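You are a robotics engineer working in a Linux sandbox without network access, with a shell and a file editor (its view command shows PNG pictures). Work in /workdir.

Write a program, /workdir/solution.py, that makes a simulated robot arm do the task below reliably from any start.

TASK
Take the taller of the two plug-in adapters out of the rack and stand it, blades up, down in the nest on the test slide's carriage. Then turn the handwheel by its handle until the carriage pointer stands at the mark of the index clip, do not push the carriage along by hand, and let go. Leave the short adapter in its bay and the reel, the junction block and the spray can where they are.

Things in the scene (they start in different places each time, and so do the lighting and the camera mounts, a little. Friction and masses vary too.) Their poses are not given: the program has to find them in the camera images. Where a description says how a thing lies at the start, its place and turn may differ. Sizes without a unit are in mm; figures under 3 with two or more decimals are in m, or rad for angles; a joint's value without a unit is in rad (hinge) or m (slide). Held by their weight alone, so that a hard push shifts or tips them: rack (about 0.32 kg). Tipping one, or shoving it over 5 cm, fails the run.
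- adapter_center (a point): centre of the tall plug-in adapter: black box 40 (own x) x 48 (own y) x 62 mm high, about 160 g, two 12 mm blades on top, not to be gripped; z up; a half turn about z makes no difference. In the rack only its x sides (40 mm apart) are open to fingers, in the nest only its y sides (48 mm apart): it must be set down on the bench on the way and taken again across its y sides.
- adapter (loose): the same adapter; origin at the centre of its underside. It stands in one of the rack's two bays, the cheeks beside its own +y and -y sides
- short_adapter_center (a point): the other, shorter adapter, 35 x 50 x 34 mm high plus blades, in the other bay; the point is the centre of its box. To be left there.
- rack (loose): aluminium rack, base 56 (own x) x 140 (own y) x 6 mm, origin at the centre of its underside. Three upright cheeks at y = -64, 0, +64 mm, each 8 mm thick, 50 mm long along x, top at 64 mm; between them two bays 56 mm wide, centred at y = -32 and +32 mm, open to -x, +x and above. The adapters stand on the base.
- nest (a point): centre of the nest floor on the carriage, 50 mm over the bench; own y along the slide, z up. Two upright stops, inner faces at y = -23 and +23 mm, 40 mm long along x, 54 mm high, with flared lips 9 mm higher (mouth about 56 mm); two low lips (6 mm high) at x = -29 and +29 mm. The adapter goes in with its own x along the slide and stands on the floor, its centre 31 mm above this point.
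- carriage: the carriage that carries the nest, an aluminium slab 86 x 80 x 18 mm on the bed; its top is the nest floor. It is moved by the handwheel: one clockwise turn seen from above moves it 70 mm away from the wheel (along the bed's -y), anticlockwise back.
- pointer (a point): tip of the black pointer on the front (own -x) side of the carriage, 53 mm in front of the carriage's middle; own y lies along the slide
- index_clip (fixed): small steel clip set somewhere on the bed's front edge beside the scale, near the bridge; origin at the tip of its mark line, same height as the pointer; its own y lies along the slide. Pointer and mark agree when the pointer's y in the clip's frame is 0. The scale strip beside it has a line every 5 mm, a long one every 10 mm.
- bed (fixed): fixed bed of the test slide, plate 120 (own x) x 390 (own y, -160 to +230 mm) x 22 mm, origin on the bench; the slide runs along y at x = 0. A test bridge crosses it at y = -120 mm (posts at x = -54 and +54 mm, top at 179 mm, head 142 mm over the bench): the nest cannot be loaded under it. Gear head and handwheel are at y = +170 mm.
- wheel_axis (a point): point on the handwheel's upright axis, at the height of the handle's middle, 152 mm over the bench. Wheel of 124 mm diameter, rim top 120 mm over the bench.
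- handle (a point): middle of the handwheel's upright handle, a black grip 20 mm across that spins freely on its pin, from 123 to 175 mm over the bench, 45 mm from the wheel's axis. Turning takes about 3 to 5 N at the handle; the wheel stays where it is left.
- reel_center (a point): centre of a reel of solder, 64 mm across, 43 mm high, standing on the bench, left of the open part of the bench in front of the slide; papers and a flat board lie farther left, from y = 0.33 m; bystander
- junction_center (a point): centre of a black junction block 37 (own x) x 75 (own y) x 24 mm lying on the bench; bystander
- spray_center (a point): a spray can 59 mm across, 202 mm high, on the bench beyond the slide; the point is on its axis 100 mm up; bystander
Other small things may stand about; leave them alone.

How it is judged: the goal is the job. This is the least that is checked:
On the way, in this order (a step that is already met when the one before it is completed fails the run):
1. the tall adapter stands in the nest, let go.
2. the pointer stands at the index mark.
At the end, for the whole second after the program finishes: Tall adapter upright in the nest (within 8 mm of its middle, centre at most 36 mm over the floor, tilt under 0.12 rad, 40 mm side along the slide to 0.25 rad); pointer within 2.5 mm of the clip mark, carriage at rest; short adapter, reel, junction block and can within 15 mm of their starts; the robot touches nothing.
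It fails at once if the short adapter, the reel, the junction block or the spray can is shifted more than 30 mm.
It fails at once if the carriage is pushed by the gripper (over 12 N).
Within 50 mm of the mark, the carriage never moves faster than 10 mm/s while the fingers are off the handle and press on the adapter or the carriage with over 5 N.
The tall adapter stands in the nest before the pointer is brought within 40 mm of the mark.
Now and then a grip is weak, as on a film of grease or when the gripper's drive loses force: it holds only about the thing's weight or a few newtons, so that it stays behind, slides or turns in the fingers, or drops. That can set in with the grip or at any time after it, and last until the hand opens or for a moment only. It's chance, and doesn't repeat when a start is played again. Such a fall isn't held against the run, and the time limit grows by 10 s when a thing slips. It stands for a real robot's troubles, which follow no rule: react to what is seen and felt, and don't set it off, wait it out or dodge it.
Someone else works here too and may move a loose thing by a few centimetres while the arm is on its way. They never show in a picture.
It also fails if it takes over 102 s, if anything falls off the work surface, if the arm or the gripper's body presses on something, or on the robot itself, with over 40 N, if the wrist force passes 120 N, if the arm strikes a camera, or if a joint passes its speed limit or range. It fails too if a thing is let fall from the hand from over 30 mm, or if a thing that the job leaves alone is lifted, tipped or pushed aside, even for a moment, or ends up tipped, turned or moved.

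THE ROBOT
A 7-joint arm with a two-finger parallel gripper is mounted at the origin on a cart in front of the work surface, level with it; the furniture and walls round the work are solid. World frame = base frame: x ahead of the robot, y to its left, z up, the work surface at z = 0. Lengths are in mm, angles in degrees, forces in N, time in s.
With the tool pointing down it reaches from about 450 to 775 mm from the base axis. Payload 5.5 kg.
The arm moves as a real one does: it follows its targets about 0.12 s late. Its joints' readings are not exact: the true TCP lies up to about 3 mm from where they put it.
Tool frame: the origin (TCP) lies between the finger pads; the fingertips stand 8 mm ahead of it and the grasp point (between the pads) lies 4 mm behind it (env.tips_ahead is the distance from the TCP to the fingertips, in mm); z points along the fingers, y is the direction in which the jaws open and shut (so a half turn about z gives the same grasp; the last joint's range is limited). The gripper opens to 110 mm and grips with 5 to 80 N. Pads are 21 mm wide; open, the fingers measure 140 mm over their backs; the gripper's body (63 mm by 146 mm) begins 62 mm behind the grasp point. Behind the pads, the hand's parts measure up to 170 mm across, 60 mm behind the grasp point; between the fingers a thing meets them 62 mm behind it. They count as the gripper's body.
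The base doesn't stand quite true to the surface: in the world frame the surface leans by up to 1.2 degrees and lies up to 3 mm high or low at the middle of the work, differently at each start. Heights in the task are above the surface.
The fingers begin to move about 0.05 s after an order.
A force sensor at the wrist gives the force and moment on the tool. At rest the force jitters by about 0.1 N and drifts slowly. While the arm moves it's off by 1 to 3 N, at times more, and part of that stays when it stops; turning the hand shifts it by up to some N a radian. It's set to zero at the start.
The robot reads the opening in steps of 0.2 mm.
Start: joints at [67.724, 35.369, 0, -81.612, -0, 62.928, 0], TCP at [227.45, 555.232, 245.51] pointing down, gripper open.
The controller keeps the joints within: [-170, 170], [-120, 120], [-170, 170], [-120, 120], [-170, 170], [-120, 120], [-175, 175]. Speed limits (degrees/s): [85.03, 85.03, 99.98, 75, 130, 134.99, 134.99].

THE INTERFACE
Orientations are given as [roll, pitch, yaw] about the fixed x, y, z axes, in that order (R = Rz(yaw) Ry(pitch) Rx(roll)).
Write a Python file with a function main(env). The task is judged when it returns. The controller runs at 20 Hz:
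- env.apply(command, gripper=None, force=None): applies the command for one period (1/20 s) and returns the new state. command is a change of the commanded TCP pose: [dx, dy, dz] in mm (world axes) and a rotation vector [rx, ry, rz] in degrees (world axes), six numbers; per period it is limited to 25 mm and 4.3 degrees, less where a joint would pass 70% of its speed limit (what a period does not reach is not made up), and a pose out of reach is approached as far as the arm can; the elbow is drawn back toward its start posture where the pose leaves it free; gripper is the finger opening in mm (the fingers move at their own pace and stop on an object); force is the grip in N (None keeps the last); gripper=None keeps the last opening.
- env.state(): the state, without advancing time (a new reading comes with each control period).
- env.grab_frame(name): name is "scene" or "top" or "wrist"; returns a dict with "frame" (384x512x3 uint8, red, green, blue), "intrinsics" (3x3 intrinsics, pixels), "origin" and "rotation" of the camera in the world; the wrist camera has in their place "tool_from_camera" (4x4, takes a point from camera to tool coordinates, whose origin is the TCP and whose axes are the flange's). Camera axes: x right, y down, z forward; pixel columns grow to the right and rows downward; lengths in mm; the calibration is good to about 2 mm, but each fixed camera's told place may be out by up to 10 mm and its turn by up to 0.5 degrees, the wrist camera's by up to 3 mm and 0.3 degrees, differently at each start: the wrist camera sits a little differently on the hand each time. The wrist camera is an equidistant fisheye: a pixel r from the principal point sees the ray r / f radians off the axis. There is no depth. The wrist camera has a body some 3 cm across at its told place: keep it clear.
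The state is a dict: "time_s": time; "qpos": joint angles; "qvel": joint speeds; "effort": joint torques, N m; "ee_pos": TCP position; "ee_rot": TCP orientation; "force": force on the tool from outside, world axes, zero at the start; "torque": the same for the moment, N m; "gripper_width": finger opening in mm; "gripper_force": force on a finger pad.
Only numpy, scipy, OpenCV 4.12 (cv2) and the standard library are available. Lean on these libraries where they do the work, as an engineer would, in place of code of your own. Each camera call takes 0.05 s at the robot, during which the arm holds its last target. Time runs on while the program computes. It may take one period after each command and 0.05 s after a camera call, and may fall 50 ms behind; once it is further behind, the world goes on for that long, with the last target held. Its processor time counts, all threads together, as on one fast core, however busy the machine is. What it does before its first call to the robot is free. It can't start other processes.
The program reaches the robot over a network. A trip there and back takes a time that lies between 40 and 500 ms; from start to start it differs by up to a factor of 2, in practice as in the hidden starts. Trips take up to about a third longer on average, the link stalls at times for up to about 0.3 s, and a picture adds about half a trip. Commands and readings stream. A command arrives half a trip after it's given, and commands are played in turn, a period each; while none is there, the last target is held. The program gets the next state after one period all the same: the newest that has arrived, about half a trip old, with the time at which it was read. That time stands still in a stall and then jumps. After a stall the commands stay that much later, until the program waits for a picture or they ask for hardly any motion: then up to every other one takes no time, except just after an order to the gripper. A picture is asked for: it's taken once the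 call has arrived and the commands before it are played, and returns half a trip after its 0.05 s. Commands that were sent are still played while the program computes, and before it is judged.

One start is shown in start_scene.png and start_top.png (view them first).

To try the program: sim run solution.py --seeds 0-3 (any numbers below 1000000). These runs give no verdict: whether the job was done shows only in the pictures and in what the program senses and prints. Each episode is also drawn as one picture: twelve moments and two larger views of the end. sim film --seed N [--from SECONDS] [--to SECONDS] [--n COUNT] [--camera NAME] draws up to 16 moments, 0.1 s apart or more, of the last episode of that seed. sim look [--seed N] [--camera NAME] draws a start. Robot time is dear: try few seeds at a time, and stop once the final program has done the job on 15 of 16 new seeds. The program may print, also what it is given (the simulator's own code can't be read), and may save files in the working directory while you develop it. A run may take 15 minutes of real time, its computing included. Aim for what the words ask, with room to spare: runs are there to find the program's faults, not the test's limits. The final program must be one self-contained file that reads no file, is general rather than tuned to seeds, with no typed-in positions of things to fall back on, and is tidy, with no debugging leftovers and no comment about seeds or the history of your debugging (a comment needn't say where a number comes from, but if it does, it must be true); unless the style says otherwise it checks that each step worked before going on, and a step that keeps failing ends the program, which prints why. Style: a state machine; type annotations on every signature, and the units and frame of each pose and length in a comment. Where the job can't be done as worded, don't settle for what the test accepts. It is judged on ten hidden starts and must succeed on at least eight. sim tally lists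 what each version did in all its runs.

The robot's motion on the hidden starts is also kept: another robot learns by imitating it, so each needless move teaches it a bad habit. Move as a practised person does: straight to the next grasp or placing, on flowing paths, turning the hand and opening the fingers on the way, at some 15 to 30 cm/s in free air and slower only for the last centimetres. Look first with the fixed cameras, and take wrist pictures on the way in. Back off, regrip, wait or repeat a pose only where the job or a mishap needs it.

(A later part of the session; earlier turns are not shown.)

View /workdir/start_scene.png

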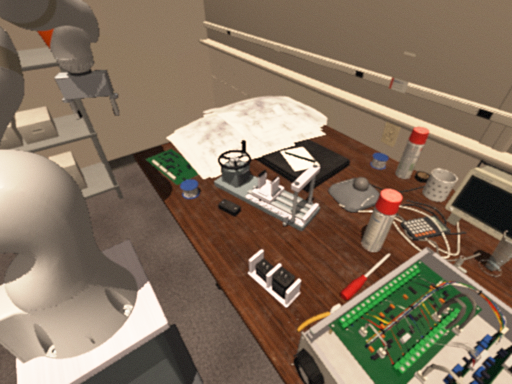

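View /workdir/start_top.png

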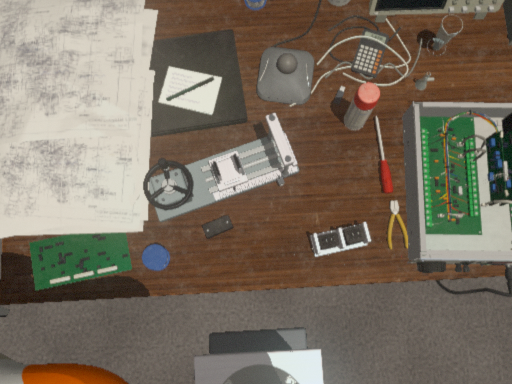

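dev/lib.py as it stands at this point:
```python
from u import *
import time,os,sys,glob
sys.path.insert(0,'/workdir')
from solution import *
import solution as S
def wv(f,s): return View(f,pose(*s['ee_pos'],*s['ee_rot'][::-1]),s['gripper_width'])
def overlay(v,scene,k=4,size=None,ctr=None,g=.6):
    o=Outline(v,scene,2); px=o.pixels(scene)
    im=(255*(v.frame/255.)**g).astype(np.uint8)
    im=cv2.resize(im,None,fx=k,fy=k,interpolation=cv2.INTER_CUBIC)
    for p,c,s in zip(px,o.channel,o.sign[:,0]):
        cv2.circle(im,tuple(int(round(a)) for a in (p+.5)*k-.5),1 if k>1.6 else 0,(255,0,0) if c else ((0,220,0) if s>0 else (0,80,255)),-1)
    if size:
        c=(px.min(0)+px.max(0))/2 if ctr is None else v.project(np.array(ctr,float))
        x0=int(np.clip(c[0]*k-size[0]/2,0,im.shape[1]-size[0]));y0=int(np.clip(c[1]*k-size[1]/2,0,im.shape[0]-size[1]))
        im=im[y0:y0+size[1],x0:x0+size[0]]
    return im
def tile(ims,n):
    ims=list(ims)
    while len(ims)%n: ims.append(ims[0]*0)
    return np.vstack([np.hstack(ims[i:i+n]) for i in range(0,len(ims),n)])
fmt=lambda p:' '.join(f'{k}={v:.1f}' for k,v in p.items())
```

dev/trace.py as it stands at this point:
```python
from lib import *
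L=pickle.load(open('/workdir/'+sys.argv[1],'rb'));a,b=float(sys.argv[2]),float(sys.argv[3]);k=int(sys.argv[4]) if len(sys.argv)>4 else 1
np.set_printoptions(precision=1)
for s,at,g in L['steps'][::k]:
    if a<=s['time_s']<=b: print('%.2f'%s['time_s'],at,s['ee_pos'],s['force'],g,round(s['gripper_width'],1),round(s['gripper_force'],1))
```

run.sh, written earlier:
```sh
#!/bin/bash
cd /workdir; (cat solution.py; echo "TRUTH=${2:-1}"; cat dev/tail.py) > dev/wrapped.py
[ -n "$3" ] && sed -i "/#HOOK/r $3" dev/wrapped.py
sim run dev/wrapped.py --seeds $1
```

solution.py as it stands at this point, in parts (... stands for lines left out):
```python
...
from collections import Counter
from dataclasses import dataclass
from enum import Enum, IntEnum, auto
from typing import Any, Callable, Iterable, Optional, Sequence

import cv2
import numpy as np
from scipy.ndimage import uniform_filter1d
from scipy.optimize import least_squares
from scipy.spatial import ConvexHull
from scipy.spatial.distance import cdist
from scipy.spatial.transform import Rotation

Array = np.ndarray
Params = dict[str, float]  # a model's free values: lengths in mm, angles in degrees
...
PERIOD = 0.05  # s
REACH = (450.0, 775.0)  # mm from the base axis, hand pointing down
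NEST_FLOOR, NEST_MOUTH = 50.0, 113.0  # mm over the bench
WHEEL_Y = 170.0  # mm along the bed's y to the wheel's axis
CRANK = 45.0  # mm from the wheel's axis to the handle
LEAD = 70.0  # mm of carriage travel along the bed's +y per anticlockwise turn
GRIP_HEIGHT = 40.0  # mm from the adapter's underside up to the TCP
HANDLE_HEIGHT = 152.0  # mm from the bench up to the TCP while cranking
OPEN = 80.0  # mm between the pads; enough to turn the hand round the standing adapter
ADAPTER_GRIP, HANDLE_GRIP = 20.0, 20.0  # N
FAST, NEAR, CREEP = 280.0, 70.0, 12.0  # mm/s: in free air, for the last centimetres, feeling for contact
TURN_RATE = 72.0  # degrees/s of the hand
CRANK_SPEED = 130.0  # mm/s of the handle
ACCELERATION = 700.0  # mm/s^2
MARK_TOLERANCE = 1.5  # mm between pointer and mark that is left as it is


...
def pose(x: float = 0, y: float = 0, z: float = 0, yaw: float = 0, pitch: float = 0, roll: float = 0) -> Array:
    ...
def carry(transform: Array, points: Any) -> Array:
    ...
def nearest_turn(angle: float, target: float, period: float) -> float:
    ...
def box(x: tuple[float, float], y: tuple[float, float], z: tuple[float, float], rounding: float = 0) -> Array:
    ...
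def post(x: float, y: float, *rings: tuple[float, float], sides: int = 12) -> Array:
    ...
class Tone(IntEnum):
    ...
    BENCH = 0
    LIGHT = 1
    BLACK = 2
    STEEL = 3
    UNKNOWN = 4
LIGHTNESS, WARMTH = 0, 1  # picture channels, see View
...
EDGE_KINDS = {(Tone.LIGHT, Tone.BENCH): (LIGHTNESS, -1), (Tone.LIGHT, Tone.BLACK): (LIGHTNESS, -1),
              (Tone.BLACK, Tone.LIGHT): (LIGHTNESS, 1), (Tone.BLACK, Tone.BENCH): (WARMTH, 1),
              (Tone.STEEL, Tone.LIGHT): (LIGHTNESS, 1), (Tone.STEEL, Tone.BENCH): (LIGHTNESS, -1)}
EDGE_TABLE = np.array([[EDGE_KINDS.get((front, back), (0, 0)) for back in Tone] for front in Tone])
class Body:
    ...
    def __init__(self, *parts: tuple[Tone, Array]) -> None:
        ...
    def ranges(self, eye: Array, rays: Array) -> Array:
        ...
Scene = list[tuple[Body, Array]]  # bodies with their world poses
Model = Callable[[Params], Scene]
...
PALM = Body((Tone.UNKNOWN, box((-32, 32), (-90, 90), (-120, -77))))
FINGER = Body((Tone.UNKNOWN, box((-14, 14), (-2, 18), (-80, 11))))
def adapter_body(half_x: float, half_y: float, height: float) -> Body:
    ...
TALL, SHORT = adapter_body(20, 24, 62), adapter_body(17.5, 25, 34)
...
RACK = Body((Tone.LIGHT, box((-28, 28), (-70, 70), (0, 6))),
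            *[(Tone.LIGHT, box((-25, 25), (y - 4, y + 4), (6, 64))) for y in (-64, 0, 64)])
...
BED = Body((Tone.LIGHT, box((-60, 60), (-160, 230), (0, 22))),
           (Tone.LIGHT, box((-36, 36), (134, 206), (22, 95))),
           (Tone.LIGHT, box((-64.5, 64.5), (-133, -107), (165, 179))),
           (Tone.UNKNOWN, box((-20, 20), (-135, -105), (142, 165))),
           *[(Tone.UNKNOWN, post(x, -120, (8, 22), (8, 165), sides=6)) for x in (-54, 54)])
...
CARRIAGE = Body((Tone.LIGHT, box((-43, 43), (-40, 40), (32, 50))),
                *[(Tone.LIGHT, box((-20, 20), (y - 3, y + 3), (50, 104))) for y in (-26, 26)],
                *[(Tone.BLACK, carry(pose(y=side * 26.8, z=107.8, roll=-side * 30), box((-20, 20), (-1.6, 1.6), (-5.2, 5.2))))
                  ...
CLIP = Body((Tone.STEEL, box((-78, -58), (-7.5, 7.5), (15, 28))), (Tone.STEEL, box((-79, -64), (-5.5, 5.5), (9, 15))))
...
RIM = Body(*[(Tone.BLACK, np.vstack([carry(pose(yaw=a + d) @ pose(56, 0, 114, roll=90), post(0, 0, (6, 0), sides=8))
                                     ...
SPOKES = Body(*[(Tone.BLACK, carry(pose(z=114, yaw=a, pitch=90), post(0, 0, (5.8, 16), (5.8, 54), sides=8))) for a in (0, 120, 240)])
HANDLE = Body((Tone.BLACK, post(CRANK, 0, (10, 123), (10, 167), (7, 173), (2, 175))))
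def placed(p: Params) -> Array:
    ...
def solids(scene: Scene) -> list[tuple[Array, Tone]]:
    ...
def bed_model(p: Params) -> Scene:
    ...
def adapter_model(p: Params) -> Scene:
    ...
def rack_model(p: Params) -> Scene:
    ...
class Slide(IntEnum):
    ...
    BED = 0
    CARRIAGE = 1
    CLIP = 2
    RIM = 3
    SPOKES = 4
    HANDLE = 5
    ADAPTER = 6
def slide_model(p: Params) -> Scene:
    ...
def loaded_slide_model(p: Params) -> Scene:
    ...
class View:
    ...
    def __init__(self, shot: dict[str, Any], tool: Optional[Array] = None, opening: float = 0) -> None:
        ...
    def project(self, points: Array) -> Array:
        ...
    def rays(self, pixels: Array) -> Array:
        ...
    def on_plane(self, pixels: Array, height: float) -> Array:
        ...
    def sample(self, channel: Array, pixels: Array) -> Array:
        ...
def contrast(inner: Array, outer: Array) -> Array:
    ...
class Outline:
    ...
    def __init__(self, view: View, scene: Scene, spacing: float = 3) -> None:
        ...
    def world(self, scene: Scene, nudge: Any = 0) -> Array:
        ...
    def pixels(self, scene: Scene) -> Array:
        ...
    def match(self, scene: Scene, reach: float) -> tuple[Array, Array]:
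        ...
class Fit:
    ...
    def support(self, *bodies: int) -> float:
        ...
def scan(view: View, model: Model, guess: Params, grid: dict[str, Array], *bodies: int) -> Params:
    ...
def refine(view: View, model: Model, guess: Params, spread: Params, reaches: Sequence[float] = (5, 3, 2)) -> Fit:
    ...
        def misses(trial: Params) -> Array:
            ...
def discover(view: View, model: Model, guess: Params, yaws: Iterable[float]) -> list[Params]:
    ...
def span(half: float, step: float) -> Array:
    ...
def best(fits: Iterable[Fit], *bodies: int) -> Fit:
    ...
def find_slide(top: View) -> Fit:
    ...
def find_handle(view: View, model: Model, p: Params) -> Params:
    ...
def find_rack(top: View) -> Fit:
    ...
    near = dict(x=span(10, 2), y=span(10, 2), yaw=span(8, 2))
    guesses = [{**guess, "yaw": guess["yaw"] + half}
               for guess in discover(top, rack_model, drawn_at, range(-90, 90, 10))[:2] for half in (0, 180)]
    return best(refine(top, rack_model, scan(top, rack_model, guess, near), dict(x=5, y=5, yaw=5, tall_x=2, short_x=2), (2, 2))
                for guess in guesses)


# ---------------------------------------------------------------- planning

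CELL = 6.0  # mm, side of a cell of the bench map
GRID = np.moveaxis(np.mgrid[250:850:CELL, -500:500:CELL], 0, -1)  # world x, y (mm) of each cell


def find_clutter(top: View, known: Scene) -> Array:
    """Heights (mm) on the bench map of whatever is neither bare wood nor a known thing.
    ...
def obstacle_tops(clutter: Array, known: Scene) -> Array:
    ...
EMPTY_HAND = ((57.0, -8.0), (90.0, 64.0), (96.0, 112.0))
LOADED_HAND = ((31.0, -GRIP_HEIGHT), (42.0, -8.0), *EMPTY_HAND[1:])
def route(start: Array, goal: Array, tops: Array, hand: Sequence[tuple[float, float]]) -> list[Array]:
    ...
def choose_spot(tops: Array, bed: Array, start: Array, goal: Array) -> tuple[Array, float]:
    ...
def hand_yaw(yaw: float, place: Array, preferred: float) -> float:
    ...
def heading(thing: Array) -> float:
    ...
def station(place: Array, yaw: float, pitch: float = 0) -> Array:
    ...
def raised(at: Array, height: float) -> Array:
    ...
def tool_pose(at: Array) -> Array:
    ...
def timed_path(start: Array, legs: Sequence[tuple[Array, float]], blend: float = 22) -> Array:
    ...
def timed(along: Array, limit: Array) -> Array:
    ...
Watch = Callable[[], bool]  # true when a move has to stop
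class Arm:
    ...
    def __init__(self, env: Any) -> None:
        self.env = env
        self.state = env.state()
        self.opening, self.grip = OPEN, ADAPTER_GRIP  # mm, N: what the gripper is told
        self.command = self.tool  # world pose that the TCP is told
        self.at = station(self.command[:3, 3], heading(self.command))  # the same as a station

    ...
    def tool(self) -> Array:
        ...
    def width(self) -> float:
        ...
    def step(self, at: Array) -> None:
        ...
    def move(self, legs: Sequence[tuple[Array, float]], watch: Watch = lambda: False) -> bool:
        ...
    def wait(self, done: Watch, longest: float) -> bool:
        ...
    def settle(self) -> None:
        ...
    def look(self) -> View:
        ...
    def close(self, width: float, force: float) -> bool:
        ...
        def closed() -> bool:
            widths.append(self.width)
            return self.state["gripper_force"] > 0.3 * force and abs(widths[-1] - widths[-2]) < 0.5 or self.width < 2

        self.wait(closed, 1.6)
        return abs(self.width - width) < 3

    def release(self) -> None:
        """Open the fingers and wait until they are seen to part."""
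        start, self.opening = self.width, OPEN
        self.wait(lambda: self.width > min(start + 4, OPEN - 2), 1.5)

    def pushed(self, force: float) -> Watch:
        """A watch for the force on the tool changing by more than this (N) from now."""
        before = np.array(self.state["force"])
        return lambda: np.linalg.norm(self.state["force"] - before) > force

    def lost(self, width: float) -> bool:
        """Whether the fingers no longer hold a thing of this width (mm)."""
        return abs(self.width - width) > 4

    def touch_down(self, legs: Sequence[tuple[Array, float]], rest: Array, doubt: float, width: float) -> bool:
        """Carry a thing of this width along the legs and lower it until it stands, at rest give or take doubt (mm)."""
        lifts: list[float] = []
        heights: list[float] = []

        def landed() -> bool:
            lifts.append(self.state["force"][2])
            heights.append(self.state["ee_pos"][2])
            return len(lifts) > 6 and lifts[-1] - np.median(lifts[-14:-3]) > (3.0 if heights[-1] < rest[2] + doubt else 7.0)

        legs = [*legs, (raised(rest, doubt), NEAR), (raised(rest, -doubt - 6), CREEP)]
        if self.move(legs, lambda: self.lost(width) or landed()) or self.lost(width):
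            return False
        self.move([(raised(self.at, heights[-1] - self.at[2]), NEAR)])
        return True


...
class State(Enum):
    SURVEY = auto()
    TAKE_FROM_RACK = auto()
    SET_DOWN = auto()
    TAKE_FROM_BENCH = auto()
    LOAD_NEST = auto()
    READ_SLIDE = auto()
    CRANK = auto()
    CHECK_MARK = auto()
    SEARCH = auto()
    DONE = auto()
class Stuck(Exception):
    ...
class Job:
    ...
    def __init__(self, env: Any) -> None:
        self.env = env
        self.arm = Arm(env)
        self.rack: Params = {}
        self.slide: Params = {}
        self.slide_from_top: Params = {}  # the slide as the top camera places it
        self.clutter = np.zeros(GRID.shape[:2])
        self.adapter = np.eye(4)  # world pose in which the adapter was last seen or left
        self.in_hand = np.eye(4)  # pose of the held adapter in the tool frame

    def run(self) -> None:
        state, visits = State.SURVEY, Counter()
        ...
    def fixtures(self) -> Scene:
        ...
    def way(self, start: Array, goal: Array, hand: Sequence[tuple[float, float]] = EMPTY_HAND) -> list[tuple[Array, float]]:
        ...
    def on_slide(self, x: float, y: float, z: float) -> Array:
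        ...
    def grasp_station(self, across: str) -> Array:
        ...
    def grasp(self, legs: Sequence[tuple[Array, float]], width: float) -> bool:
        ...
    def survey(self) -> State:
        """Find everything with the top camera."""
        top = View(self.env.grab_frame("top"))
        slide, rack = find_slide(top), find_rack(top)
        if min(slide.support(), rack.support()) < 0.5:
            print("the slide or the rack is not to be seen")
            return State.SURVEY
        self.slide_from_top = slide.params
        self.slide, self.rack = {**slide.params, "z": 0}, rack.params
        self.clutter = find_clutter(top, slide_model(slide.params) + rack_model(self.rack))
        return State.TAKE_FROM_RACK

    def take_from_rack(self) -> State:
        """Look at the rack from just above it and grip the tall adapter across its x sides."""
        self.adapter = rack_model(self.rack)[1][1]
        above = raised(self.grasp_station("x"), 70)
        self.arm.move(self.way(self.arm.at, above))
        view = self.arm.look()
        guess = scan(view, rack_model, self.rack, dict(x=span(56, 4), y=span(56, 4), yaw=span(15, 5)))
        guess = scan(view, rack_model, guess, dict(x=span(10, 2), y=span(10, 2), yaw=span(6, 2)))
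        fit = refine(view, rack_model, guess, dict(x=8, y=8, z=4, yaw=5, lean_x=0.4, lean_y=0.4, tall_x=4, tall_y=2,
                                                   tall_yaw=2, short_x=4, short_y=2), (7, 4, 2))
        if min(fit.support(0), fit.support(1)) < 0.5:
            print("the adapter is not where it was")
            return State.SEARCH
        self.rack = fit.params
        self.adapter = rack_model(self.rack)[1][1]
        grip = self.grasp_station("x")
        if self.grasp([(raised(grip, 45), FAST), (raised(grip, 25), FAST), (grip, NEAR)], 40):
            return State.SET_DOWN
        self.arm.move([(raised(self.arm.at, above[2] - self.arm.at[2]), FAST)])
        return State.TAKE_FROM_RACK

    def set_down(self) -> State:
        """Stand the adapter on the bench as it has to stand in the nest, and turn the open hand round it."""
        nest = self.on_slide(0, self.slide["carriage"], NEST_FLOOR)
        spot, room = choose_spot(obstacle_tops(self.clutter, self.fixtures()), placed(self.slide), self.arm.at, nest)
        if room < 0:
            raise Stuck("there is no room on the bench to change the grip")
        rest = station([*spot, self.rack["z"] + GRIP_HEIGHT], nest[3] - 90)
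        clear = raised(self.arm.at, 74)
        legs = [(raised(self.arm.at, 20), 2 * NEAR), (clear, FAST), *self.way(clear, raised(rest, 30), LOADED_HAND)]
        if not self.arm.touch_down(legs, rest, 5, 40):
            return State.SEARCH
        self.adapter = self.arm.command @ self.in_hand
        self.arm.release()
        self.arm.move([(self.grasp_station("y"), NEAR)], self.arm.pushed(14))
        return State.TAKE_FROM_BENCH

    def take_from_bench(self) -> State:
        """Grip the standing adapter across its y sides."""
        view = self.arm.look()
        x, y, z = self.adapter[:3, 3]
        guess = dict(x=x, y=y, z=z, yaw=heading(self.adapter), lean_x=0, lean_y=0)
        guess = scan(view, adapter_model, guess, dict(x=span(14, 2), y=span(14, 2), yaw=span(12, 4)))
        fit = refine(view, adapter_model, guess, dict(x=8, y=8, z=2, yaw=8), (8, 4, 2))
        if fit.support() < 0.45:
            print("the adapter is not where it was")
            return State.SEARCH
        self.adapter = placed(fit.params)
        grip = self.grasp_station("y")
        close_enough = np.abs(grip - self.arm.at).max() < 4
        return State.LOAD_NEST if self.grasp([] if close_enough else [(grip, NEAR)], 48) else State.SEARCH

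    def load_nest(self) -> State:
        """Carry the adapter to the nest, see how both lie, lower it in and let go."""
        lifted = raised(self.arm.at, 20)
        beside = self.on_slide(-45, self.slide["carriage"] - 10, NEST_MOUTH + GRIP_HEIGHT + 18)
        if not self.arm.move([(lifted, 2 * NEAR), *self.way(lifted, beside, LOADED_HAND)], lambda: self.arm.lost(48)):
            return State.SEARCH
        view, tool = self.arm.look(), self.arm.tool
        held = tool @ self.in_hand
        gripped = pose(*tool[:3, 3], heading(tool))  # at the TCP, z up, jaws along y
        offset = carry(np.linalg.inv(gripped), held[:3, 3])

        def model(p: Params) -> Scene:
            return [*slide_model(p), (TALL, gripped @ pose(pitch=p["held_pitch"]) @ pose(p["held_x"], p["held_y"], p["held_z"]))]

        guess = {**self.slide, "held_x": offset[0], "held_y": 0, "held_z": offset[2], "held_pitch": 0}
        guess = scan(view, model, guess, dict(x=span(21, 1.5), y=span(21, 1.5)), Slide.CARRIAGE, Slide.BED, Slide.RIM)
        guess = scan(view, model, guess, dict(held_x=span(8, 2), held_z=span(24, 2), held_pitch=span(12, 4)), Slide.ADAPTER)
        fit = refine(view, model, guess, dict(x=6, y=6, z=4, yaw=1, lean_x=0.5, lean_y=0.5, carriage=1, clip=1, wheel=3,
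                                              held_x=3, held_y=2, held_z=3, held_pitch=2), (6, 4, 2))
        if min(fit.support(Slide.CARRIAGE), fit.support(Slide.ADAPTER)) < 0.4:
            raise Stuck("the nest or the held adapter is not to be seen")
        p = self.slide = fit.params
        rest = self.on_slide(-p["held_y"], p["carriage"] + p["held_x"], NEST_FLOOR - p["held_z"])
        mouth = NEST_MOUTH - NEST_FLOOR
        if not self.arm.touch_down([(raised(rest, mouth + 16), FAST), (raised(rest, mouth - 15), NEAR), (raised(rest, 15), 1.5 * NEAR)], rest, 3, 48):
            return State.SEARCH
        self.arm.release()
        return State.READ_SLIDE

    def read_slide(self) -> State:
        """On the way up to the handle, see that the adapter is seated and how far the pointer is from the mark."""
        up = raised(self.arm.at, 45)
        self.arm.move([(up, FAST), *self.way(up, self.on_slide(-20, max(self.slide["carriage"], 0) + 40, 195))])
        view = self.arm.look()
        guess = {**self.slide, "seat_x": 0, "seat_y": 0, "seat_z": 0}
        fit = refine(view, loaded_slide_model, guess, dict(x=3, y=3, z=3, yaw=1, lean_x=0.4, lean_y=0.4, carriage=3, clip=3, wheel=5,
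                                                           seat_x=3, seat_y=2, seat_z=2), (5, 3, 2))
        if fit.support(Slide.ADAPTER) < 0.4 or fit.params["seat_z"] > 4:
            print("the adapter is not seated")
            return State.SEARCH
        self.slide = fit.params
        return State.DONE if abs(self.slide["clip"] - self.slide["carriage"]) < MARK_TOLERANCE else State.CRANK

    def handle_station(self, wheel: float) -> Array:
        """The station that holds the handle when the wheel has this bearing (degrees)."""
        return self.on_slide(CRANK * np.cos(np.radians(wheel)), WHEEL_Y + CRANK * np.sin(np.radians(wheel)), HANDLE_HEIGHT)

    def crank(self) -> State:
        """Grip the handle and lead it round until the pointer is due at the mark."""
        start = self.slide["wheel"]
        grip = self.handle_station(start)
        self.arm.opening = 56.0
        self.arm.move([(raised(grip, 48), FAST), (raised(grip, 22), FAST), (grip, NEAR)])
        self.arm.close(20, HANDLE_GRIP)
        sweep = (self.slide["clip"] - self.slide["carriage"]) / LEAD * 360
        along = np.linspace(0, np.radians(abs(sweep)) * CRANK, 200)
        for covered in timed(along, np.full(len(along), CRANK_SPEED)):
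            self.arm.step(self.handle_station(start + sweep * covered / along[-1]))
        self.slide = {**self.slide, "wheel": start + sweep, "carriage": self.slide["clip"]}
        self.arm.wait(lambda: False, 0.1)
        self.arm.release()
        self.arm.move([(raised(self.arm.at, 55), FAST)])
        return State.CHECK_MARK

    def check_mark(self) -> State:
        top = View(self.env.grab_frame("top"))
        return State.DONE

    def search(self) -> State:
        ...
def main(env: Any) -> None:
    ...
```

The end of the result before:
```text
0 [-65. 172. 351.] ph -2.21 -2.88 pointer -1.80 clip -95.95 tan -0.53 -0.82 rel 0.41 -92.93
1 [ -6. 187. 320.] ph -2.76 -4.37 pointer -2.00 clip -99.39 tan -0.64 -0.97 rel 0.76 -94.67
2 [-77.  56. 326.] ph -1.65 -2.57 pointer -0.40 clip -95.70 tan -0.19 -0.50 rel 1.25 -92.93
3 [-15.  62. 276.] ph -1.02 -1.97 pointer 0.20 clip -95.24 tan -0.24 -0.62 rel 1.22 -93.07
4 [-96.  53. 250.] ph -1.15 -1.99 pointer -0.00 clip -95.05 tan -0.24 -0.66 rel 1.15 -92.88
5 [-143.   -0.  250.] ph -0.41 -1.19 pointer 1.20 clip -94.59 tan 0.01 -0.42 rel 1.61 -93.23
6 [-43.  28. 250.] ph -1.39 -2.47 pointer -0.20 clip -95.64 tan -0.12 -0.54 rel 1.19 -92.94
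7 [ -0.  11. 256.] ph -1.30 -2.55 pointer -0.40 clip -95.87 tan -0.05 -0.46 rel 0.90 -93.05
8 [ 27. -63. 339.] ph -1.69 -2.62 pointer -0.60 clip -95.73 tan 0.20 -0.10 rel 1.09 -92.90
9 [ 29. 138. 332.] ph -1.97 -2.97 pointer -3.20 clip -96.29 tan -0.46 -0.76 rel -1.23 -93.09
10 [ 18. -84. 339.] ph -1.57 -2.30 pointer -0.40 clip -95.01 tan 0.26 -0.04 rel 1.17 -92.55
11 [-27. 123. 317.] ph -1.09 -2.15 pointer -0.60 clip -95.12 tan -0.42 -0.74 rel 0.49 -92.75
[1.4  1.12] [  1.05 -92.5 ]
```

```bash
cd /workdir; python3 - <<'E'
s=open('solution.py').read()
def rep(a,b):
    global s
    assert s.count(a)==1,a
    s=s.replace(a,b)
def between(a,b,new):
    global s
    i=s.index(a);j=s.index(b,i);s=s[:i]+new+s[j:]
rep("import uniform_filter1d","import gaussian_filter1d, median_filter, uniform_filter1d")
rep("ADAPTER_GRIP, HANDLE_GRIP = 20.0, 20.0  # N","FIRM, SOFT = 20.0, 5.0  # N: grip for carrying, and for seating so that the pads give way first\nHANDLE_GRIP = 14.0  # N")
s=s.replace("ADAPTER_GRIP","FIRM").replace("280.0, 70.0, 12.0","280.0, 80.0, 25.0")
rep('''# ---------------------------------------------------------------- planning
''','''def read_gap(view: View, p: Params) -> Optional[float]:
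    """How far (mm) the pointer is along the bed's +y from the mark, with the scale's long lines as the ruler."""
    along = np.arange(p["clip"] + 10, 60, 0.2)

    def shade(x: tuple[float, float], z: float) -> Array:
        points = np.stack(np.broadcast_arrays(np.linspace(*x, 6)[:, None], along, z), -1)
        return np.log(view.sample(np.full(6, LIGHTNESS), view.project(carry(placed(p), points))).mean(0) + 10)

    dips = gaussian_filter1d(shade((-48, -45), 30), 6)
    dips = np.where(np.abs(along - p["carriage"]) < 6, dips - median_filter(dips, 75), 0)
    pointer = along[dips.argmin()]
    lines = shade((-50, -47), 23.7)
    lines = np.clip(median_filter(lines, 25) - lines, -0.1, 0.25) * (np.abs(along - pointer) > 7)
    stretch = 1 + span(0.05, 0.001)
    ruled = np.abs(np.exp(2j * np.pi * along / (10 * stretch[:, None])) @ lines) / (np.abs(lines).sum() + 1e-6)
    if dips.min() > -0.25 or ruled.max() < 0.3:
        return None
    return float((pointer - p["clip"]) / stretch[ruled.argmax()])


# ---------------------------------------------------------------- planning
''')
between("    def release(self)","    def pushed",'''    def release(self) -> None:
        """Open the fingers and give them the time to part."""
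        self.opening, self.grip = OPEN, FIRM
        self.step(self.at)
        self.step(self.at)

''')
between("    def touch_down","# ------",'''    def touch_down(self, legs: Sequence[tuple[Array, float]], rest: Array, width: float) -> bool:
        """Carry a thing of this width (mm) along the legs and lower it until it stands, at about the station rest."""
        lifts: list[float] = []

        def lost_or_landed() -> bool:
            over = self.at[2] - rest[2]
            if over < 16 and np.linalg.norm(self.at[:2] - rest[:2]) < 2:
                self.grip = SOFT
            lifts.append(self.state["force"][2])
            return self.lost(width) or len(lifts) > 6 and lifts[-1] - np.median(lifts[-12:-2]) > (3.5 if over < 8 else 8)

        self.move([*legs, (raised(rest, 7), NEAR), (raised(rest, -7), CREEP)], lost_or_landed)
        return not self.lost(width) and self.at[2] - rest[2] < 22


''')
rep("touch_down(legs, rest, 5, 40)","touch_down(legs, rest, 40)")
rep('''        self.adapter = self.arm.command @ self.in_hand
        self.arm.release()
        self.arm.move([(self.grasp_station("y"), NEAR)], self.arm.pushed(14))
''','''        self.adapter = pose(*spot, self.rack["z"], heading(self.arm.command @ self.in_hand))
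        self.arm.release()
        self.arm.move([(station(self.arm.at[:3], nest[3]), NEAR)], self.arm.pushed(14))
''')
rep("dict(x=8, y=8, z=2, yaw=8)","dict(x=8, y=8, z=4, yaw=8)")
rep("close_enough = np.abs(grip - self.arm.at).max() < 4","close_enough = np.all(np.abs(grip - self.arm.at) < [6, 6, 9, 6, 1])")
rep('''        rest = self.on_slide(-p["held_y"], p["carriage"] + p["held_x"], NEST_FLOOR - p["held_z"])
        mouth = NEST_MOUTH - NEST_FLOOR
        if not self.arm.touch_down([(raised(rest, mouth + 16), FAST), (raised(rest, mouth - 15), NEAR), (raised(rest, 15), 1.5 * NEAR)], rest, 3, 48):
''','''        self.jaw_offset = p["held_y"]
        rest = self.on_slide(-self.jaw_offset, p["carriage"] + p["held_x"], NEST_FLOOR - p["held_z"])
        if not self.arm.touch_down([(raised(rest, NEST_MOUTH - NEST_FLOOR + 16), FAST)], rest, 48):
''')
rep('''# pose of the held adapter in the tool frame
''','''# pose of the held adapter in the tool frame
        self.jaw_offset = 0.0  # mm along the bed's x by which the wrist camera misplaces the middle of the jaws
        self.goal_wheel = 0.0  # degrees: the wheel's bearing, turns included, that puts the pointer at the mark
''')
rep("self.on_slide(-20, max(self.slide[\"carriage\"], 0) + 40, 195)","self.on_slide(-30, 40, 195)")
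rep('''        return State.DONE if abs(self.slide["clip"] - self.slide["carriage"]) < MARK_TOLERANCE else State.CRANK
''','''        gap = read_gap(view, self.slide)
        print("gap", gap, self.slide_from_top["carriage"] - self.slide_from_top["clip"], self.slide["carriage"] - self.slide["clip"])
        self.goal_wheel = self.slide["wheel"] - gap / LEAD * 360
        return State.CRANK
''')
rep("self.on_slide(CRANK * np.cos(np.radians(wheel)), WHEEL_Y","self.on_slide(CRANK * np.cos(np.radians(wheel)) - self.jaw_offset, WHEEL_Y")
rep('sweep = (self.slide["clip"] - self.slide["carriage"]) / LEAD * 360','sweep = self.goal_wheel - start')
rep('''        top = View(self.env.grab_frame("top"))
        return State.DONE''','''        self.arm.look()
        top = View(self.env.grab_frame("top"))
        return State.DONE''')
open('solution.py','w').write(s)
E
dev/run.sh 1-4
```

```text
seed 1: ran (25.79 s, 0.45 s of it while the program computed)
  peaks (forces smoothed over 0.04 s; joint_speed as a share of its limit): {'wrist_N': 33.97, 'joint_speed': 0.59}
  printed:
      0.0 s  SURVEY
    data/r303453.pkl
      0.0 s  TAKE_FROM_RACK
      5.5 s  SET_DOWN
      8.3 s  TAKE_FROM_BENCH
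     10.4 s  LOAD_NEST
     13.7 s  READ_SLIDE
    gap 92.71653543307204 92.10170611616523 95.60896768086928
     14.9 s  CRANK
     20.5 s  CHECK_MARK
    done 20.7833
seed 2: ran (26.97 s, 0.52 s of it while the program computed)
  peaks (forces smoothed over 0.04 s; joint_speed as a share of its limit): {'wrist_N': 33.56, 'joint_speed': 0.64}
  printed:
      0.0 s  SURVEY
    data/r265152.pkl
      0.0 s  TAKE_FROM_RACK
      5.6 s  SET_DOWN
      8.9 s  TAKE_FROM_BENCH
     11.3 s  LOAD_NEST
     14.7 s  READ_SLIDE
    gap 107.7986179664377 108.53768780050228 111.61811232971321
     15.9 s  CRANK
     22.0 s  CHECK_MARK
    done 22.475
seed 3: ran (25.48 s, 0.56 s of it while the program computed)
  peaks (forces smoothed over 0.04 s; joint_speed as a share of its limit): {'wrist_N': 30.46, 'joint_speed': 0.61}
  printed:
      0.0 s  SURVEY
    data/r256860.pkl
      0.0 s  TAKE_FROM_RACK
      5.3 s  SET_DOWN
      8.1 s  TAKE_FROM_BENCH
     10.3 s  LOAD_NEST
     13.5 s  READ_SLIDE
    gap 102.06489675516355 102.39161614206954 106.02530554953799
     14.7 s  CRANK
     20.6 s  CHECK_MARK
    done 21.0417
seed 4: ran (26.43 s, 0.47 s of it while the program computed)
  peaks (forces smoothed over 0.04 s; joint_speed as a share of its limit): {'wrist_N': 31.37, 'joint_speed': 0.69}
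  printed:
      0.0 s  SURVEY
    data/r299705.pkl
      0.0 s  TAKE_FROM_RACK
      5.8 s  SET_DOWN
      9.0 s  TAKE_FROM_BENCH
     11.2 s  LOAD_NEST
     14.5 s  READ_SLIDE
    gap 99.21259842519812 99.60537221337806 103.53379176172994
     15.8 s  CRANK
     21.6 s  CHECK_MARK
    done 21.9417
seed 1 drawn, picture: /workdir/pics/film_20_1.png
seed 2 drawn, picture: /workdir/pics/film_20_2.png
seed 3 drawn, picture: /workdir/pics/film_20_3.png
seed 4 drawn, picture: /workdir/pics/film_20_4.png
4 run
```

```bash
cd /workdir/dev; cat > truth.py <<'E'
from lib import *
ims=[]
def strip(v,p,z,c):
    xs=np.arange(-82,-38,.2);ys=np.arange(c+25,c-25,-.2)
    P=np.stack(np.broadcast_arrays(xs[::-1,None],ys[None,:],z),-1)
    px=v.project(carry(placed(p),P)).astype(np.float32)
    im=cv2.remap((255*(v.frame/255.)**.7).astype(np.uint8),px,None,cv2.INTER_CUBIC)[:220,:250].copy()
    for y in (-2.5,2.5): cv2.line(im,(int(125+y*5),0),(int(125+y*5),14),(255,0,0))
    return im
for fn in sys.argv[1:]:
    L=pickle.load(open('/workdir/data/r%s.pkl'%fn,'rb'))
    if 'slide' not in L: print(fn,'no truth');continue
    p={**L['slide'],'carriage':L['slide']['clip']};v=wv(*L['shots'][-1][1:])
    q=refine(v,loaded_slide_model,scan(v,loaded_slide_model,p,dict(x=span(8,2),y=span(8,2))),dict(x=5,y=5,z=4,yaw=1,lean_x=1,lean_y=1,carriage=4,clip=4,seat_x=2,seat_y=2),(6,4,2)).params
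    im=strip(v,q,30,q['clip']);cv2.putText(im,fn,(2,215),0,.5,(255,255,0));ims.append(im)
    st=L['steps'][:L['end']];F=np.array([s['force'] for s,_,_ in st]);G=np.array([s['gripper_width'] for s,_,_ in st]);Z=np.array([a[2] for _,a,_ in st])
    def pk(w):
        k=np.flatnonzero((abs(G-w)<1.5)&(np.array([s['gripper_force'] for s,_,_ in st])>2)); return abs(F[k]-F[max(k[0]-5,0)]).max(0).round()
    print(fn,'gap %.1f'%(q['carriage']-q['clip']),'seat %.1f %.1f'%(q['seat_x'],q['seat_y']),'clip %.0f'%q['clip'],'F',pk(40),pk(48),pk(20),'q4',min(s['qpos'][3] for s,_,_ in st).round(1),'q7',max(abs(s['qpos'][6]) for s,_,_ in st).round())
    if os.environ.get('V'):
        for x in L['fits']: print('    ',x[0],fmt(x[1]),x[3])
save('../a.png',tile(ims,min(6,len(ims))))
E
V=1 python3 truth.py 303453 265152 256860 299705;python3 trace.py data/r303453.pkl 7.3 8.7; python3 trace.py data/r303453.pkl 12.9 20 2
```

View /workdir/a.png

```text
303453 gap -0.8 seat 2.8 -1.5 clip -103 F [ 9.  3. 41.] [ 9.  1. 44.] [11. 10.  8.] q4 -115.5 q7 116.0
     1 x=474.6 y=-227.5 z=2.9 yaw=-5.6 lean_x=-0.5 lean_y=0.7 tall_x=2.5 tall_y=-1.3 tall_yaw=-0.1 short_x=1.9 short_y=-0.9 [0.97, 0.91, 0.75]
     2 x=455.7 y=-66.7 z=3.5 yaw=-75.1 lean_x=0.0 lean_y=0.0 [0.87]
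     3 x=608.8 y=-20.2 z=-1.7 yaw=14.7 lean_x=0.7 lean_y=1.4 carriage=-11.6 clip=-102.4 wheel=201.7 held_x=1.9 held_y=-0.8 held_z=-39.3 held_pitch=-1.2 [0.98, 0.88, 0.0, 0.62, 0.9, 0.0, 0.77]
     4 x=606.0 y=-20.1 z=0.3 yaw=14.6 lean_x=0.7 lean_y=1.1 carriage=-11.3 clip=-106.9 wheel=201.8 held_x=1.9 held_y=-0.8 held_z=-39.3 held_pitch=-1.2 seat_x=2.9 seat_y=-2.4 seat_z=1.4 [0.87, 0.7, 0.61, 0.91, 0.69, 0.24, 0.92]
265152 gap 0.1 seat 4.1 -1.5 clip -99 F [ 6.  5. 43.] [10.  4. 43.] [19. 15. 15.] q4 -115.6 q7 118.0
     1 x=454.9 y=-149.0 z=-2.1 yaw=2.6 lean_x=1.2 lean_y=-0.4 tall_x=1.4 tall_y=-1.3 tall_yaw=2.0 short_x=1.3 short_y=-1.0 [0.95, 0.94, 0.97]
     2 x=444.6 y=110.0 z=1.1 yaw=-90.2 lean_x=0.0 lean_y=0.0 [0.73]
     3 x=581.1 y=65.9 z=0.5 yaw=-4.2 lean_x=0.7 lean_y=-0.4 carriage=10.1 clip=-99.6 wheel=313.7 held_x=0.7 held_y=1.2 held_z=-38.2 held_pitch=-0.3 [0.95, 0.85, 0.0, 0.77, 0.56, 0.53, 0.74]
     4 x=578.5 y=68.8 z=1.8 yaw=-4.0 lean_x=1.3 lean_y=-0.5 carriage=10.4 clip=-101.3 wheel=312.8 held_x=0.7 held_y=1.2 held_z=-38.2 held_pitch=-0.3 seat_x=3.5 seat_y=-3.2 seat_z=-0.3 [0.9, 0.66, 0.62, 0.92, 0.7, 0.68, 0.86]
256860 gap 0.6 seat 4.4 -1.9 clip -108 F [ 7.  2. 37.] [ 8.  8. 40.] [14. 11.  7.] q4 -115.4 q7 103.0
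     1 x=470.2 y=-192.1 z=-3.4 yaw=170.6 lean_x=-0.0 lean_y=-1.1 tall_x=-0.9 tall_y=0.1 tall_yaw=-0.6 short_x=-1.4 short_y=0.4 [0.91, 0.99, 0.89]
     2 x=505.4 y=51.3 z=0.4 yaw=100.0 lean_x=0.0 lean_y=0.0 [0.83]
     3 x=649.6 y=56.3 z=0.6 yaw=7.2 lean_x=0.4 lean_y=-1.1 carriage=-5.7 clip=-107.0 wheel=232.1 held_x=-2.4 held_y=0.7 held_z=-36.8 held_pitch=-0.6 [0.99, 0.93, 0.0, 0.67, 0.0, 0.0, 0.75]
     4 x=646.5 y=58.1 z=2.3 yaw=7.3 lean_x=0.8 lean_y=-1.1 carriage=-5.2 clip=-111.3 wheel=233.2 held_x=-2.4 held_y=0.7 held_z=-36.8 held_pitch=-0.6 seat_x=3.6 seat_y=-3.1 seat_z=0.3 [0.93, 0.67, 0.73, 0.86, 0.68, 0.85, 0.97]
299705 gap 0.9 seat 2.8 -0.6 clip -110 F [ 5.  4. 38.] [ 7.  1. 39.] [10. 11. 11.] q4 -114.4 q7 108.0
     1 x=469.0 y=-219.6 z=2.6 yaw=-16.5 lean_x=-0.1 lean_y=1.0 tall_x=2.9 tall_y=-1.8 tall_yaw=0.5 short_x=2.2 short_y=0.5 [0.86, 0.95, 0.83]
     2 x=443.9 y=50.8 z=3.2 yaw=-93.3 lean_x=0.0 lean_y=0.0 [0.85]
     3 x=590.1 y=41.1 z=-1.7 yaw=-4.0 lean_x=0.1 lean_y=0.9 carriage=-10.6 clip=-109.2 wheel=210.8 held_x=-0.8 held_y=1.2 held_z=-41.0 held_pitch=-0.8 [0.97, 0.85, 0.0, 0.56, 0.0, 0.0, 0.84]
     4 x=588.3 y=43.0 z=0.9 yaw=-4.0 lean_x=0.6 lean_y=0.5 carriage=-10.0 clip=-113.5 wheel=209.8 held_x=-0.8 held_y=1.2 held_z=-41.0 held_pitch=-0.8 seat_x=2.4 seat_y=-1.7 seat_z=0.6 [0.89, 0.66, 0.45, 0.89, 0.68, 0.29, 0.93]
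7.32 [ 454.2  -70.3   72.8 -164.6    0. ] [456.7 -91.5  92. ] [-2.6 -0.7 -2.6] 0.0 40.2 19.8
7.36 [ 454.1  -68.8   69.  -165.1    0. ] [456.  -85.4  87.1] [-3.8  0.5 -2.1] 0.0 40.2 19.8
7.42 [ 454.   -68.1   65.1 -165.3    0. ] [455.1 -78.2  81. ] [-2.5  0.9 -2.6] 0.0 40.2 19.8
7.46 [ 454.   -68.    61.1 -165.4    0. ] [454.7 -74.3  77.1] [-2.   1.2 -1.5] 0.0 40.2 19.8
7.52 [ 454.   -68.    57.2 -165.4    0. ] [454.4 -70.9  72.2] [-2.6  0.7 -1.9] 0.0 40.2 19.8
7.55 [ 454.   -68.    53.3 -165.4    0. ] [454.2 -69.7  69.5] [-2.8  0.1 -2.1] 0.0 40.2 19.8
7.62 [ 454.   -68.    50.1 -165.4    0. ] [454.  -68.5  64.3] [-2.9  0.  -2.6] 0.0 40.4 4.9
7.67 [ 454.   -68.    48.5 -165.4    0. ] [454.  -68.2  60.3] [-2.6 -1.2 -2. ] 0.0 40.4 4.9
7.72 [ 454.   -68.    47.2 -165.4    0. ] [454.  -68.1  56.4] [-2.3 -0.3 -1.8] 0.0 40.4 4.9
7.78 [ 454.   -68.    46.  -165.4    0. ] [453.9 -68.   52.6] [-2.5 -0.6 -2.5] 0.0 40.4 4.9
7.83 [ 454.   -68.    44.8 -165.4    0. ] [453.9 -68.   50.1] [-2.8  0.2 -2. ] 0.0 40.4 4.9
7.85 [ 454.   -68.    43.5 -165.4    0. ] [453.9 -68.   49.2] [-2.9  0.  -2.5] 0.0 40.4 4.9
7.92 [ 454.   -68.    42.3 -165.4    0. ] [453.9 -68.   46.9] [-2.6 -0.7 -2.1] 0.0 40.4 4.9
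7.97 [ 454.   -68.    41.1 -165.4    0. ] [453.9 -68.   45.8] [-1.9 -0.4 -1.8] 0.0 40.4 4.9
8.02 [ 454.   -68.    39.8 -165.4    0. ] [453.9 -68.   44.5] [-2.5 -0.2 -1.5] 0.0 40.4 4.9
8.06 [ 454.   -68.    38.6 -165.4    0. ] [453.9 -68.   43.5] [-2.9  0.2 -1.7] 0.0 40.4 4.9
8.12 [ 454.   -68.    37.4 -165.4    0. ] [454.1 -68.   42.1] [-2.8 -0.3 10.3] 0.0 39.9 5.0
8.16 [ 454.   -68.    36.5 -165.4    0. ] [454.2 -68.   41.2] [-2.3  0.2  9.7] 80.0 39.9 5.0
8.22 [ 454.   -68.    36.5 -165.4    0. ] [454.2 -68.   39.7] [-2.5  0.6  9.3] 80.0 39.9 5.0
8.28 [ 454.   -68.    36.5 -165.4    0. ] [454.2 -68.   38.5] [-7.8  1.7 39.8] 80.0 39.9 20.0
8.30 [ 454.   -68.    36.5 -164.9    0. ] [454.3 -68.   38.1] [-7.9  2.  40.1] 80.0 39.9 20.0
8.57 [ 454.   -68.    36.5 -164.9    0. ] [454.  -68.   36.5] [-2.5 -0.5  0.1] 80.0 79.6 0.0
8.65 [ 454.   -68.    36.6 -164.5    0. ] [454.  -68.   36.5] [-2.5 -0.4  0.1] 80.0 79.9 0.0
8.70 [ 454.   -68.    36.6 -163.3    0. ] [454.  -68.   36.5] [-2.6 -0.3  0.1] 80.0 79.9 0.0
12.94 [614.2 -30.4 117.6 -75.3   0. ] [614.1 -30.4 131.9] [ 1.6  1.9 -1.6] 0.0 47.9 19.9
13.04 [614.2 -30.4 109.7 -75.3   0. ] [614.1 -30.4 124. ] [ 0.8  1.7 -1.5] 0.0 47.9 19.9
13.15 [614.2 -30.4 101.8 -75.3   0. ] [614.1 -30.4 115.4] [ 0.8  1.9 -1.5] 0.0 47.9 19.9
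13.25 [614.2 -30.4  94.6 -75.3   0. ] [614.2 -30.4 107.5] [ 1.7  2.2 -1.7] 0.0 48.2 5.0
13.32 [614.2 -30.4  91.7 -75.3   0. ] [614.1 -30.4 101.6] [ 1.5  2.  -2.6] 0.0 48.2 5.0
13.42 [614.2 -30.4  89.2 -75.3   0. ] [614.  -30.4  95.7] [ 0.8  1.3 -3. ] 0.0 48.2 5.0
13.54 [614.2 -30.4  86.8 -75.3   0. ] [614.1 -30.4  91.3] [0.7 1.5 1.3] 0.0 48.2 5.0
13.64 [614.2 -30.4  84.3 -75.3   0. ] [614.3 -30.4  89.1] [-1.2  1.1 10.1] 80.0 48.2 5.0
13.74 [614.2 -30.4  84.3 -75.3   0. ] [614.3 -30.5  86.8] [-7.1  1.2 43.8] 80.0 47.9 20.0
13.84 [614.2 -30.4  87.6 -75.3   0. ] [614.3 -30.4  84.9] [ 1.1  1.6 -1.1] 80.0 65.1 0.0
13.93 [614.2 -30.4  97.5 -75.3   0. ] [614.1 -30.4  85. ] [ 1.   1.8 -1. ] 80.0 77.9 0.0
14.03 [614.2 -30.4 114.  -75.3   0. ] [614.  -30.4  89.5] [ 1.1  1.5 -1.6] 80.0 79.6 0.0
14.13 [612.3 -28.6 130.8 -75.3   0. ] [614.  -30.4 100.1] [ 1.1  1.5 -1.7] 80.0 79.9 0.0
14.23 [604.3 -20.7 145.5 -75.3   0. ] [613.9 -30.2 116. ] [1.4 0.5 1.4] 80.0 80.1 0.0
14.32 [593.2  -9.8 163.8 -75.3   0. ] [611.2 -27.5 130.7] [2.1 0.4 0.6] 80.0 80.1 0.0
14.44 [584.   -0.8 178.9 -75.3   0. ] [601.8 -18.2 149.4] [ 1.2  1.5 -1.5] 80.0 80.1 0.0
14.54 [577.9   5.1 188.9 -75.3   0. ] [591.8  -8.2 166.5] [0.8 2.5 0.7] 80.0 80.1 0.0
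14.65 [574.9   8.1 193.8 -75.3   0. ] [582.8   0.6 181.2] [0.5 1.7 1.2] 80.0 80.1 0.0
14.96 [574.4   8.5 194.5 -75.3   0. ] [574.6   8.5 194.4] [ 1.   1.6 -0.1] 56.0 80.1 0.0
15.06 [573.2  11.6 194.8 -75.3   0. ] [574.5   8.5 194.5] [ 1.4  1.4 -0.2] 56.0 80.1 0.0
15.16 [569.5  20.7 195.5 -75.3   0. ] [574.    9.7 194.6] [ 1.5  0.3 -0.1] 56.0 62.2 0.0
15.26 [563.3  35.8 196.7 -75.3   0. ] [571.7  15.1 195. ] [ 1.7  0.4 -0.5] 56.0 56.9 0.0
15.35 [554.7  57.1 198.5 -75.3   0. ] [568.2  24.  195.8] [2.1 0.1 0.1] 56.0 56.1 0.0
15.46 [545.   80.9 200.4 -75.4   0. ] [562.   39.2 197. ] [ 1.5 -0.4 -0.1] 56.0 55.9 0.0
15.53 [537.6  99.1 201.9 -75.4   0. ] [555.8  54.6 198.3] [ 1.   1.2 -0. ] 56.0 55.9 0.0
15.65 [532.8 110.9 202.1 -75.4   0. ] [545.4  80.6 200.4] [ 0.1  2.9 -0.3] 56.0 55.9 0.0
15.77 [530.7 115.9 196.1 -75.4   0. ] [537.6  99.4 201.9] [ 0.9  3.  -0.8] 56.0 55.9 0.0
15.85 [530.6 116.2 183.2 -75.4   0. ] [533.9 108.6 201.5] [0.4 2.8 1.7] 56.0 55.9 0.0
15.97 [530.6 116.2 173.9 -75.4   0. ] [531.4 115.  194.5] [0.6 2.2 2. ] 56.0 55.9 0.0
16.06 [530.6 116.2 166.2 -75.4   0. ] [530.8 116.  184.3] [ 0.8  0.9 -1.5] 56.0 55.9 0.0
16.16 [530.6 116.2 158.5 -75.4   0. ] [530.6 116.2 174.8] [ 0.8  2.1 -0.3] 56.0 55.9 0.0
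16.26 [530.6 116.2 155.2 -75.4   0. ] [530.6 116.2 166.7] [1.2 1.8 0.1] 0.0 55.9 0.0
16.36 [530.6 116.2 155.2 -75.4   0. ] [530.6 116.2 159.6] [ 0.9  1.6 -1.1] 0.0 55.9 0.0
16.47 [530.6 116.2 155.2 -75.4   0. ] [530.5 116.2 156. ] [ 1.1  1.6 -0.7] 0.0 44.5 0.0
16.56 [530.6 116.2 155.2 -75.4   0. ] [530.8 116.2 155.4] [2.6 2.2 1.4] 0.0 19.6 14.0
16.66 [530.6 116.2 155.2 -75.4   0. ] [530.8 116.2 155.4] [2.4 2.2 3.4] 0.0 19.6 14.0
16.75 [528.7 119.  155.3 -75.4   0. ] [530.8 116.2 155.4] [2.  2.1 4. ] 0.0 19.6 14.0
16.84 [524.3 128.2 155.5 -75.4   0. ] [530.7 116.4 155.4] [ 4.7 -1.2  2.8] 0.0 19.6 14.0
16.96 [521.9 140.8 155.7 -75.4   0. ] [528.6 119.5 155.5] [ 4.2 -3.6  2.8] 0.0 19.6 14.0
17.07 [523.2 153.5 155.8 -75.4   0. ] [524.5 128.8 155.5] [-2.3 -4.5  2.3] 0.0 19.6 14.0
17.16 [528.  165.4 155.9 -75.4   0. ] [522.3 139.7 155.6] [-5.  -2.8  2.2] 0.0 19.6 14.0
17.26 [535.9 175.5 155.8 -75.4   0. ] [523.1 152.3 155.6] [-8.  -1.8 -0.1] 0.0 19.6 14.0
17.35 [546.4 182.9 155.7 -75.4   0. ] [527.  163.3 155.6] [-8.7  1.3 -2. ] 0.0 19.6 14.0
17.46 [558.5 187.1 155.5 -75.4   0. ] [535.  174.5 155.5] [-8.4  4.9 -4. ] 0.0 19.6 14.0
17.52 [571.3 187.6 155.3 -75.4   0. ] [540.7 179.4 155.4] [-7.7  7.  -5.6] 0.0 19.6 14.0
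17.63 [583.7 184.6 155.1 -75.4   0. ] [554.  186.  155.2] [-6.3  9.4 -7. ] 0.0 19.6 14.0
17.77 [594.8 178.1 154.8 -75.4   0. ] [570.9 187.6 155. ] [-3.1 10.8 -7. ] 0.0 19.6 14.0
17.85 [603.6 168.8 154.5 -75.4   0. ] [581.4 185.3 154.8] [ 0.4 11.4 -6.6] 0.0 19.6 14.0
17.96 [609.4 157.4 154.3 -75.4   0. ] [593.6 178.9 154.7] [ 2.9 11.3 -4.7] 0.0 19.6 14.0
18.07 [611.8 144.8 154.1 -75.4   0. ] [603.3 168.9 154.5] [ 5.8 10.4 -1.8] 0.0 19.6 14.0
18.16 [610.5 132.1 154.  -75.4   0. ] [608.8 158.5 154.4] [ 6.7  8.2 -0.5] 0.0 19.6 14.0
18.26 [605.7 120.2 153.9 -75.4   0. ] [611.5 146.  154.3] [8.5 6.6 1.9] 0.0 19.6 14.0
18.36 [597.8 110.1 153.9 -75.4   0. ] [610.6 133.3 154.2] [7.5 4.5 3.4] 0.0 19.6 14.0
18.44 [587.3 102.8 154.  -75.4   0. ] [607.1 123.2 154.2] [7.2 3.7 5.6] 0.0 19.6 14.0
18.55 [575.2  98.6 154.2 -75.4   0. ] [599.2 112.  154.3] [6.7 1.7 6.9] 0.0 19.6 14.0
18.66 [562.3  98.1 154.5 -75.4   0. ] [588.3 103.7 154.5] [ 7.1 -0.6  6.8] 0.0 19.6 14.0
18.75 [549.9 101.2 154.7 -75.4   0. ] [577.5  99.5 154.6] [ 6.4 -2.5  8. ] 0.0 19.6 14.0
18.87 [538.8 107.6 155.  -75.4   0. ] [562.7  98.5 154.8] [ 5.  -4.4  7.8] 0.0 19.6 14.0
18.97 [530.1 117.  155.3 -75.4   0. ] [550.4 101.5 155. ] [ 2.7 -5.7  6.4] 0.0 19.6 14.0
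19.06 [524.3 128.4 155.5 -75.4   0. ] [540.2 107.2 155.2] [ 0.1 -6.7  5.6] 0.0 19.6 14.0
19.16 [521.9 141.  155.7 -75.4   0. ] [531.1 116.3 155.4] [-2.6 -6.9  4.5] 0.0 19.6 14.0
19.26 [523.2 153.7 155.8 -75.4   0. ] [525.1 127.4 155.5] [-3.5 -5.7  3. ] 0.0 19.6 14.0
19.36 [528.  165.6 155.9 -75.4   0. ] [522.3 139.8 155.6] [-6.  -3.4  1.8] 0.0 19.6 14.0
19.46 [536.  175.6 155.8 -75.4   0. ] [523.2 152.5 155.6] [-7.4 -1.4  0.6] 0.0 19.6 14.0
19.56 [546.5 183.  155.7 -75.4   0. ] [527.6 164.4 155.6] [-8.8  1.8 -1.6] 0.0 19.8 14.0
19.64 [556.  186.5 155.6 -75.4   0. ] [533.7 173.1 155.5] [-9.5  3.6 -3.8] 0.0 19.6 14.0
19.77 [559.4 187.2 155.5 -75.4   0. ] [546.  182.7 155.3] [-5.4  6.9 -6.5] 0.0 19.6 14.0
19.86 [559.4 187.2 155.5 -75.4   0. ] [553.8 186.1 155.3] [-2.9  6.2 -5.3] 80.0 19.6 14.0
19.97 [559.4 187.2 155.5 -75.4   0. ] [558.  187.2 155.2] [-2.7  5.6 -5.2] 80.0 19.6 20.0
```

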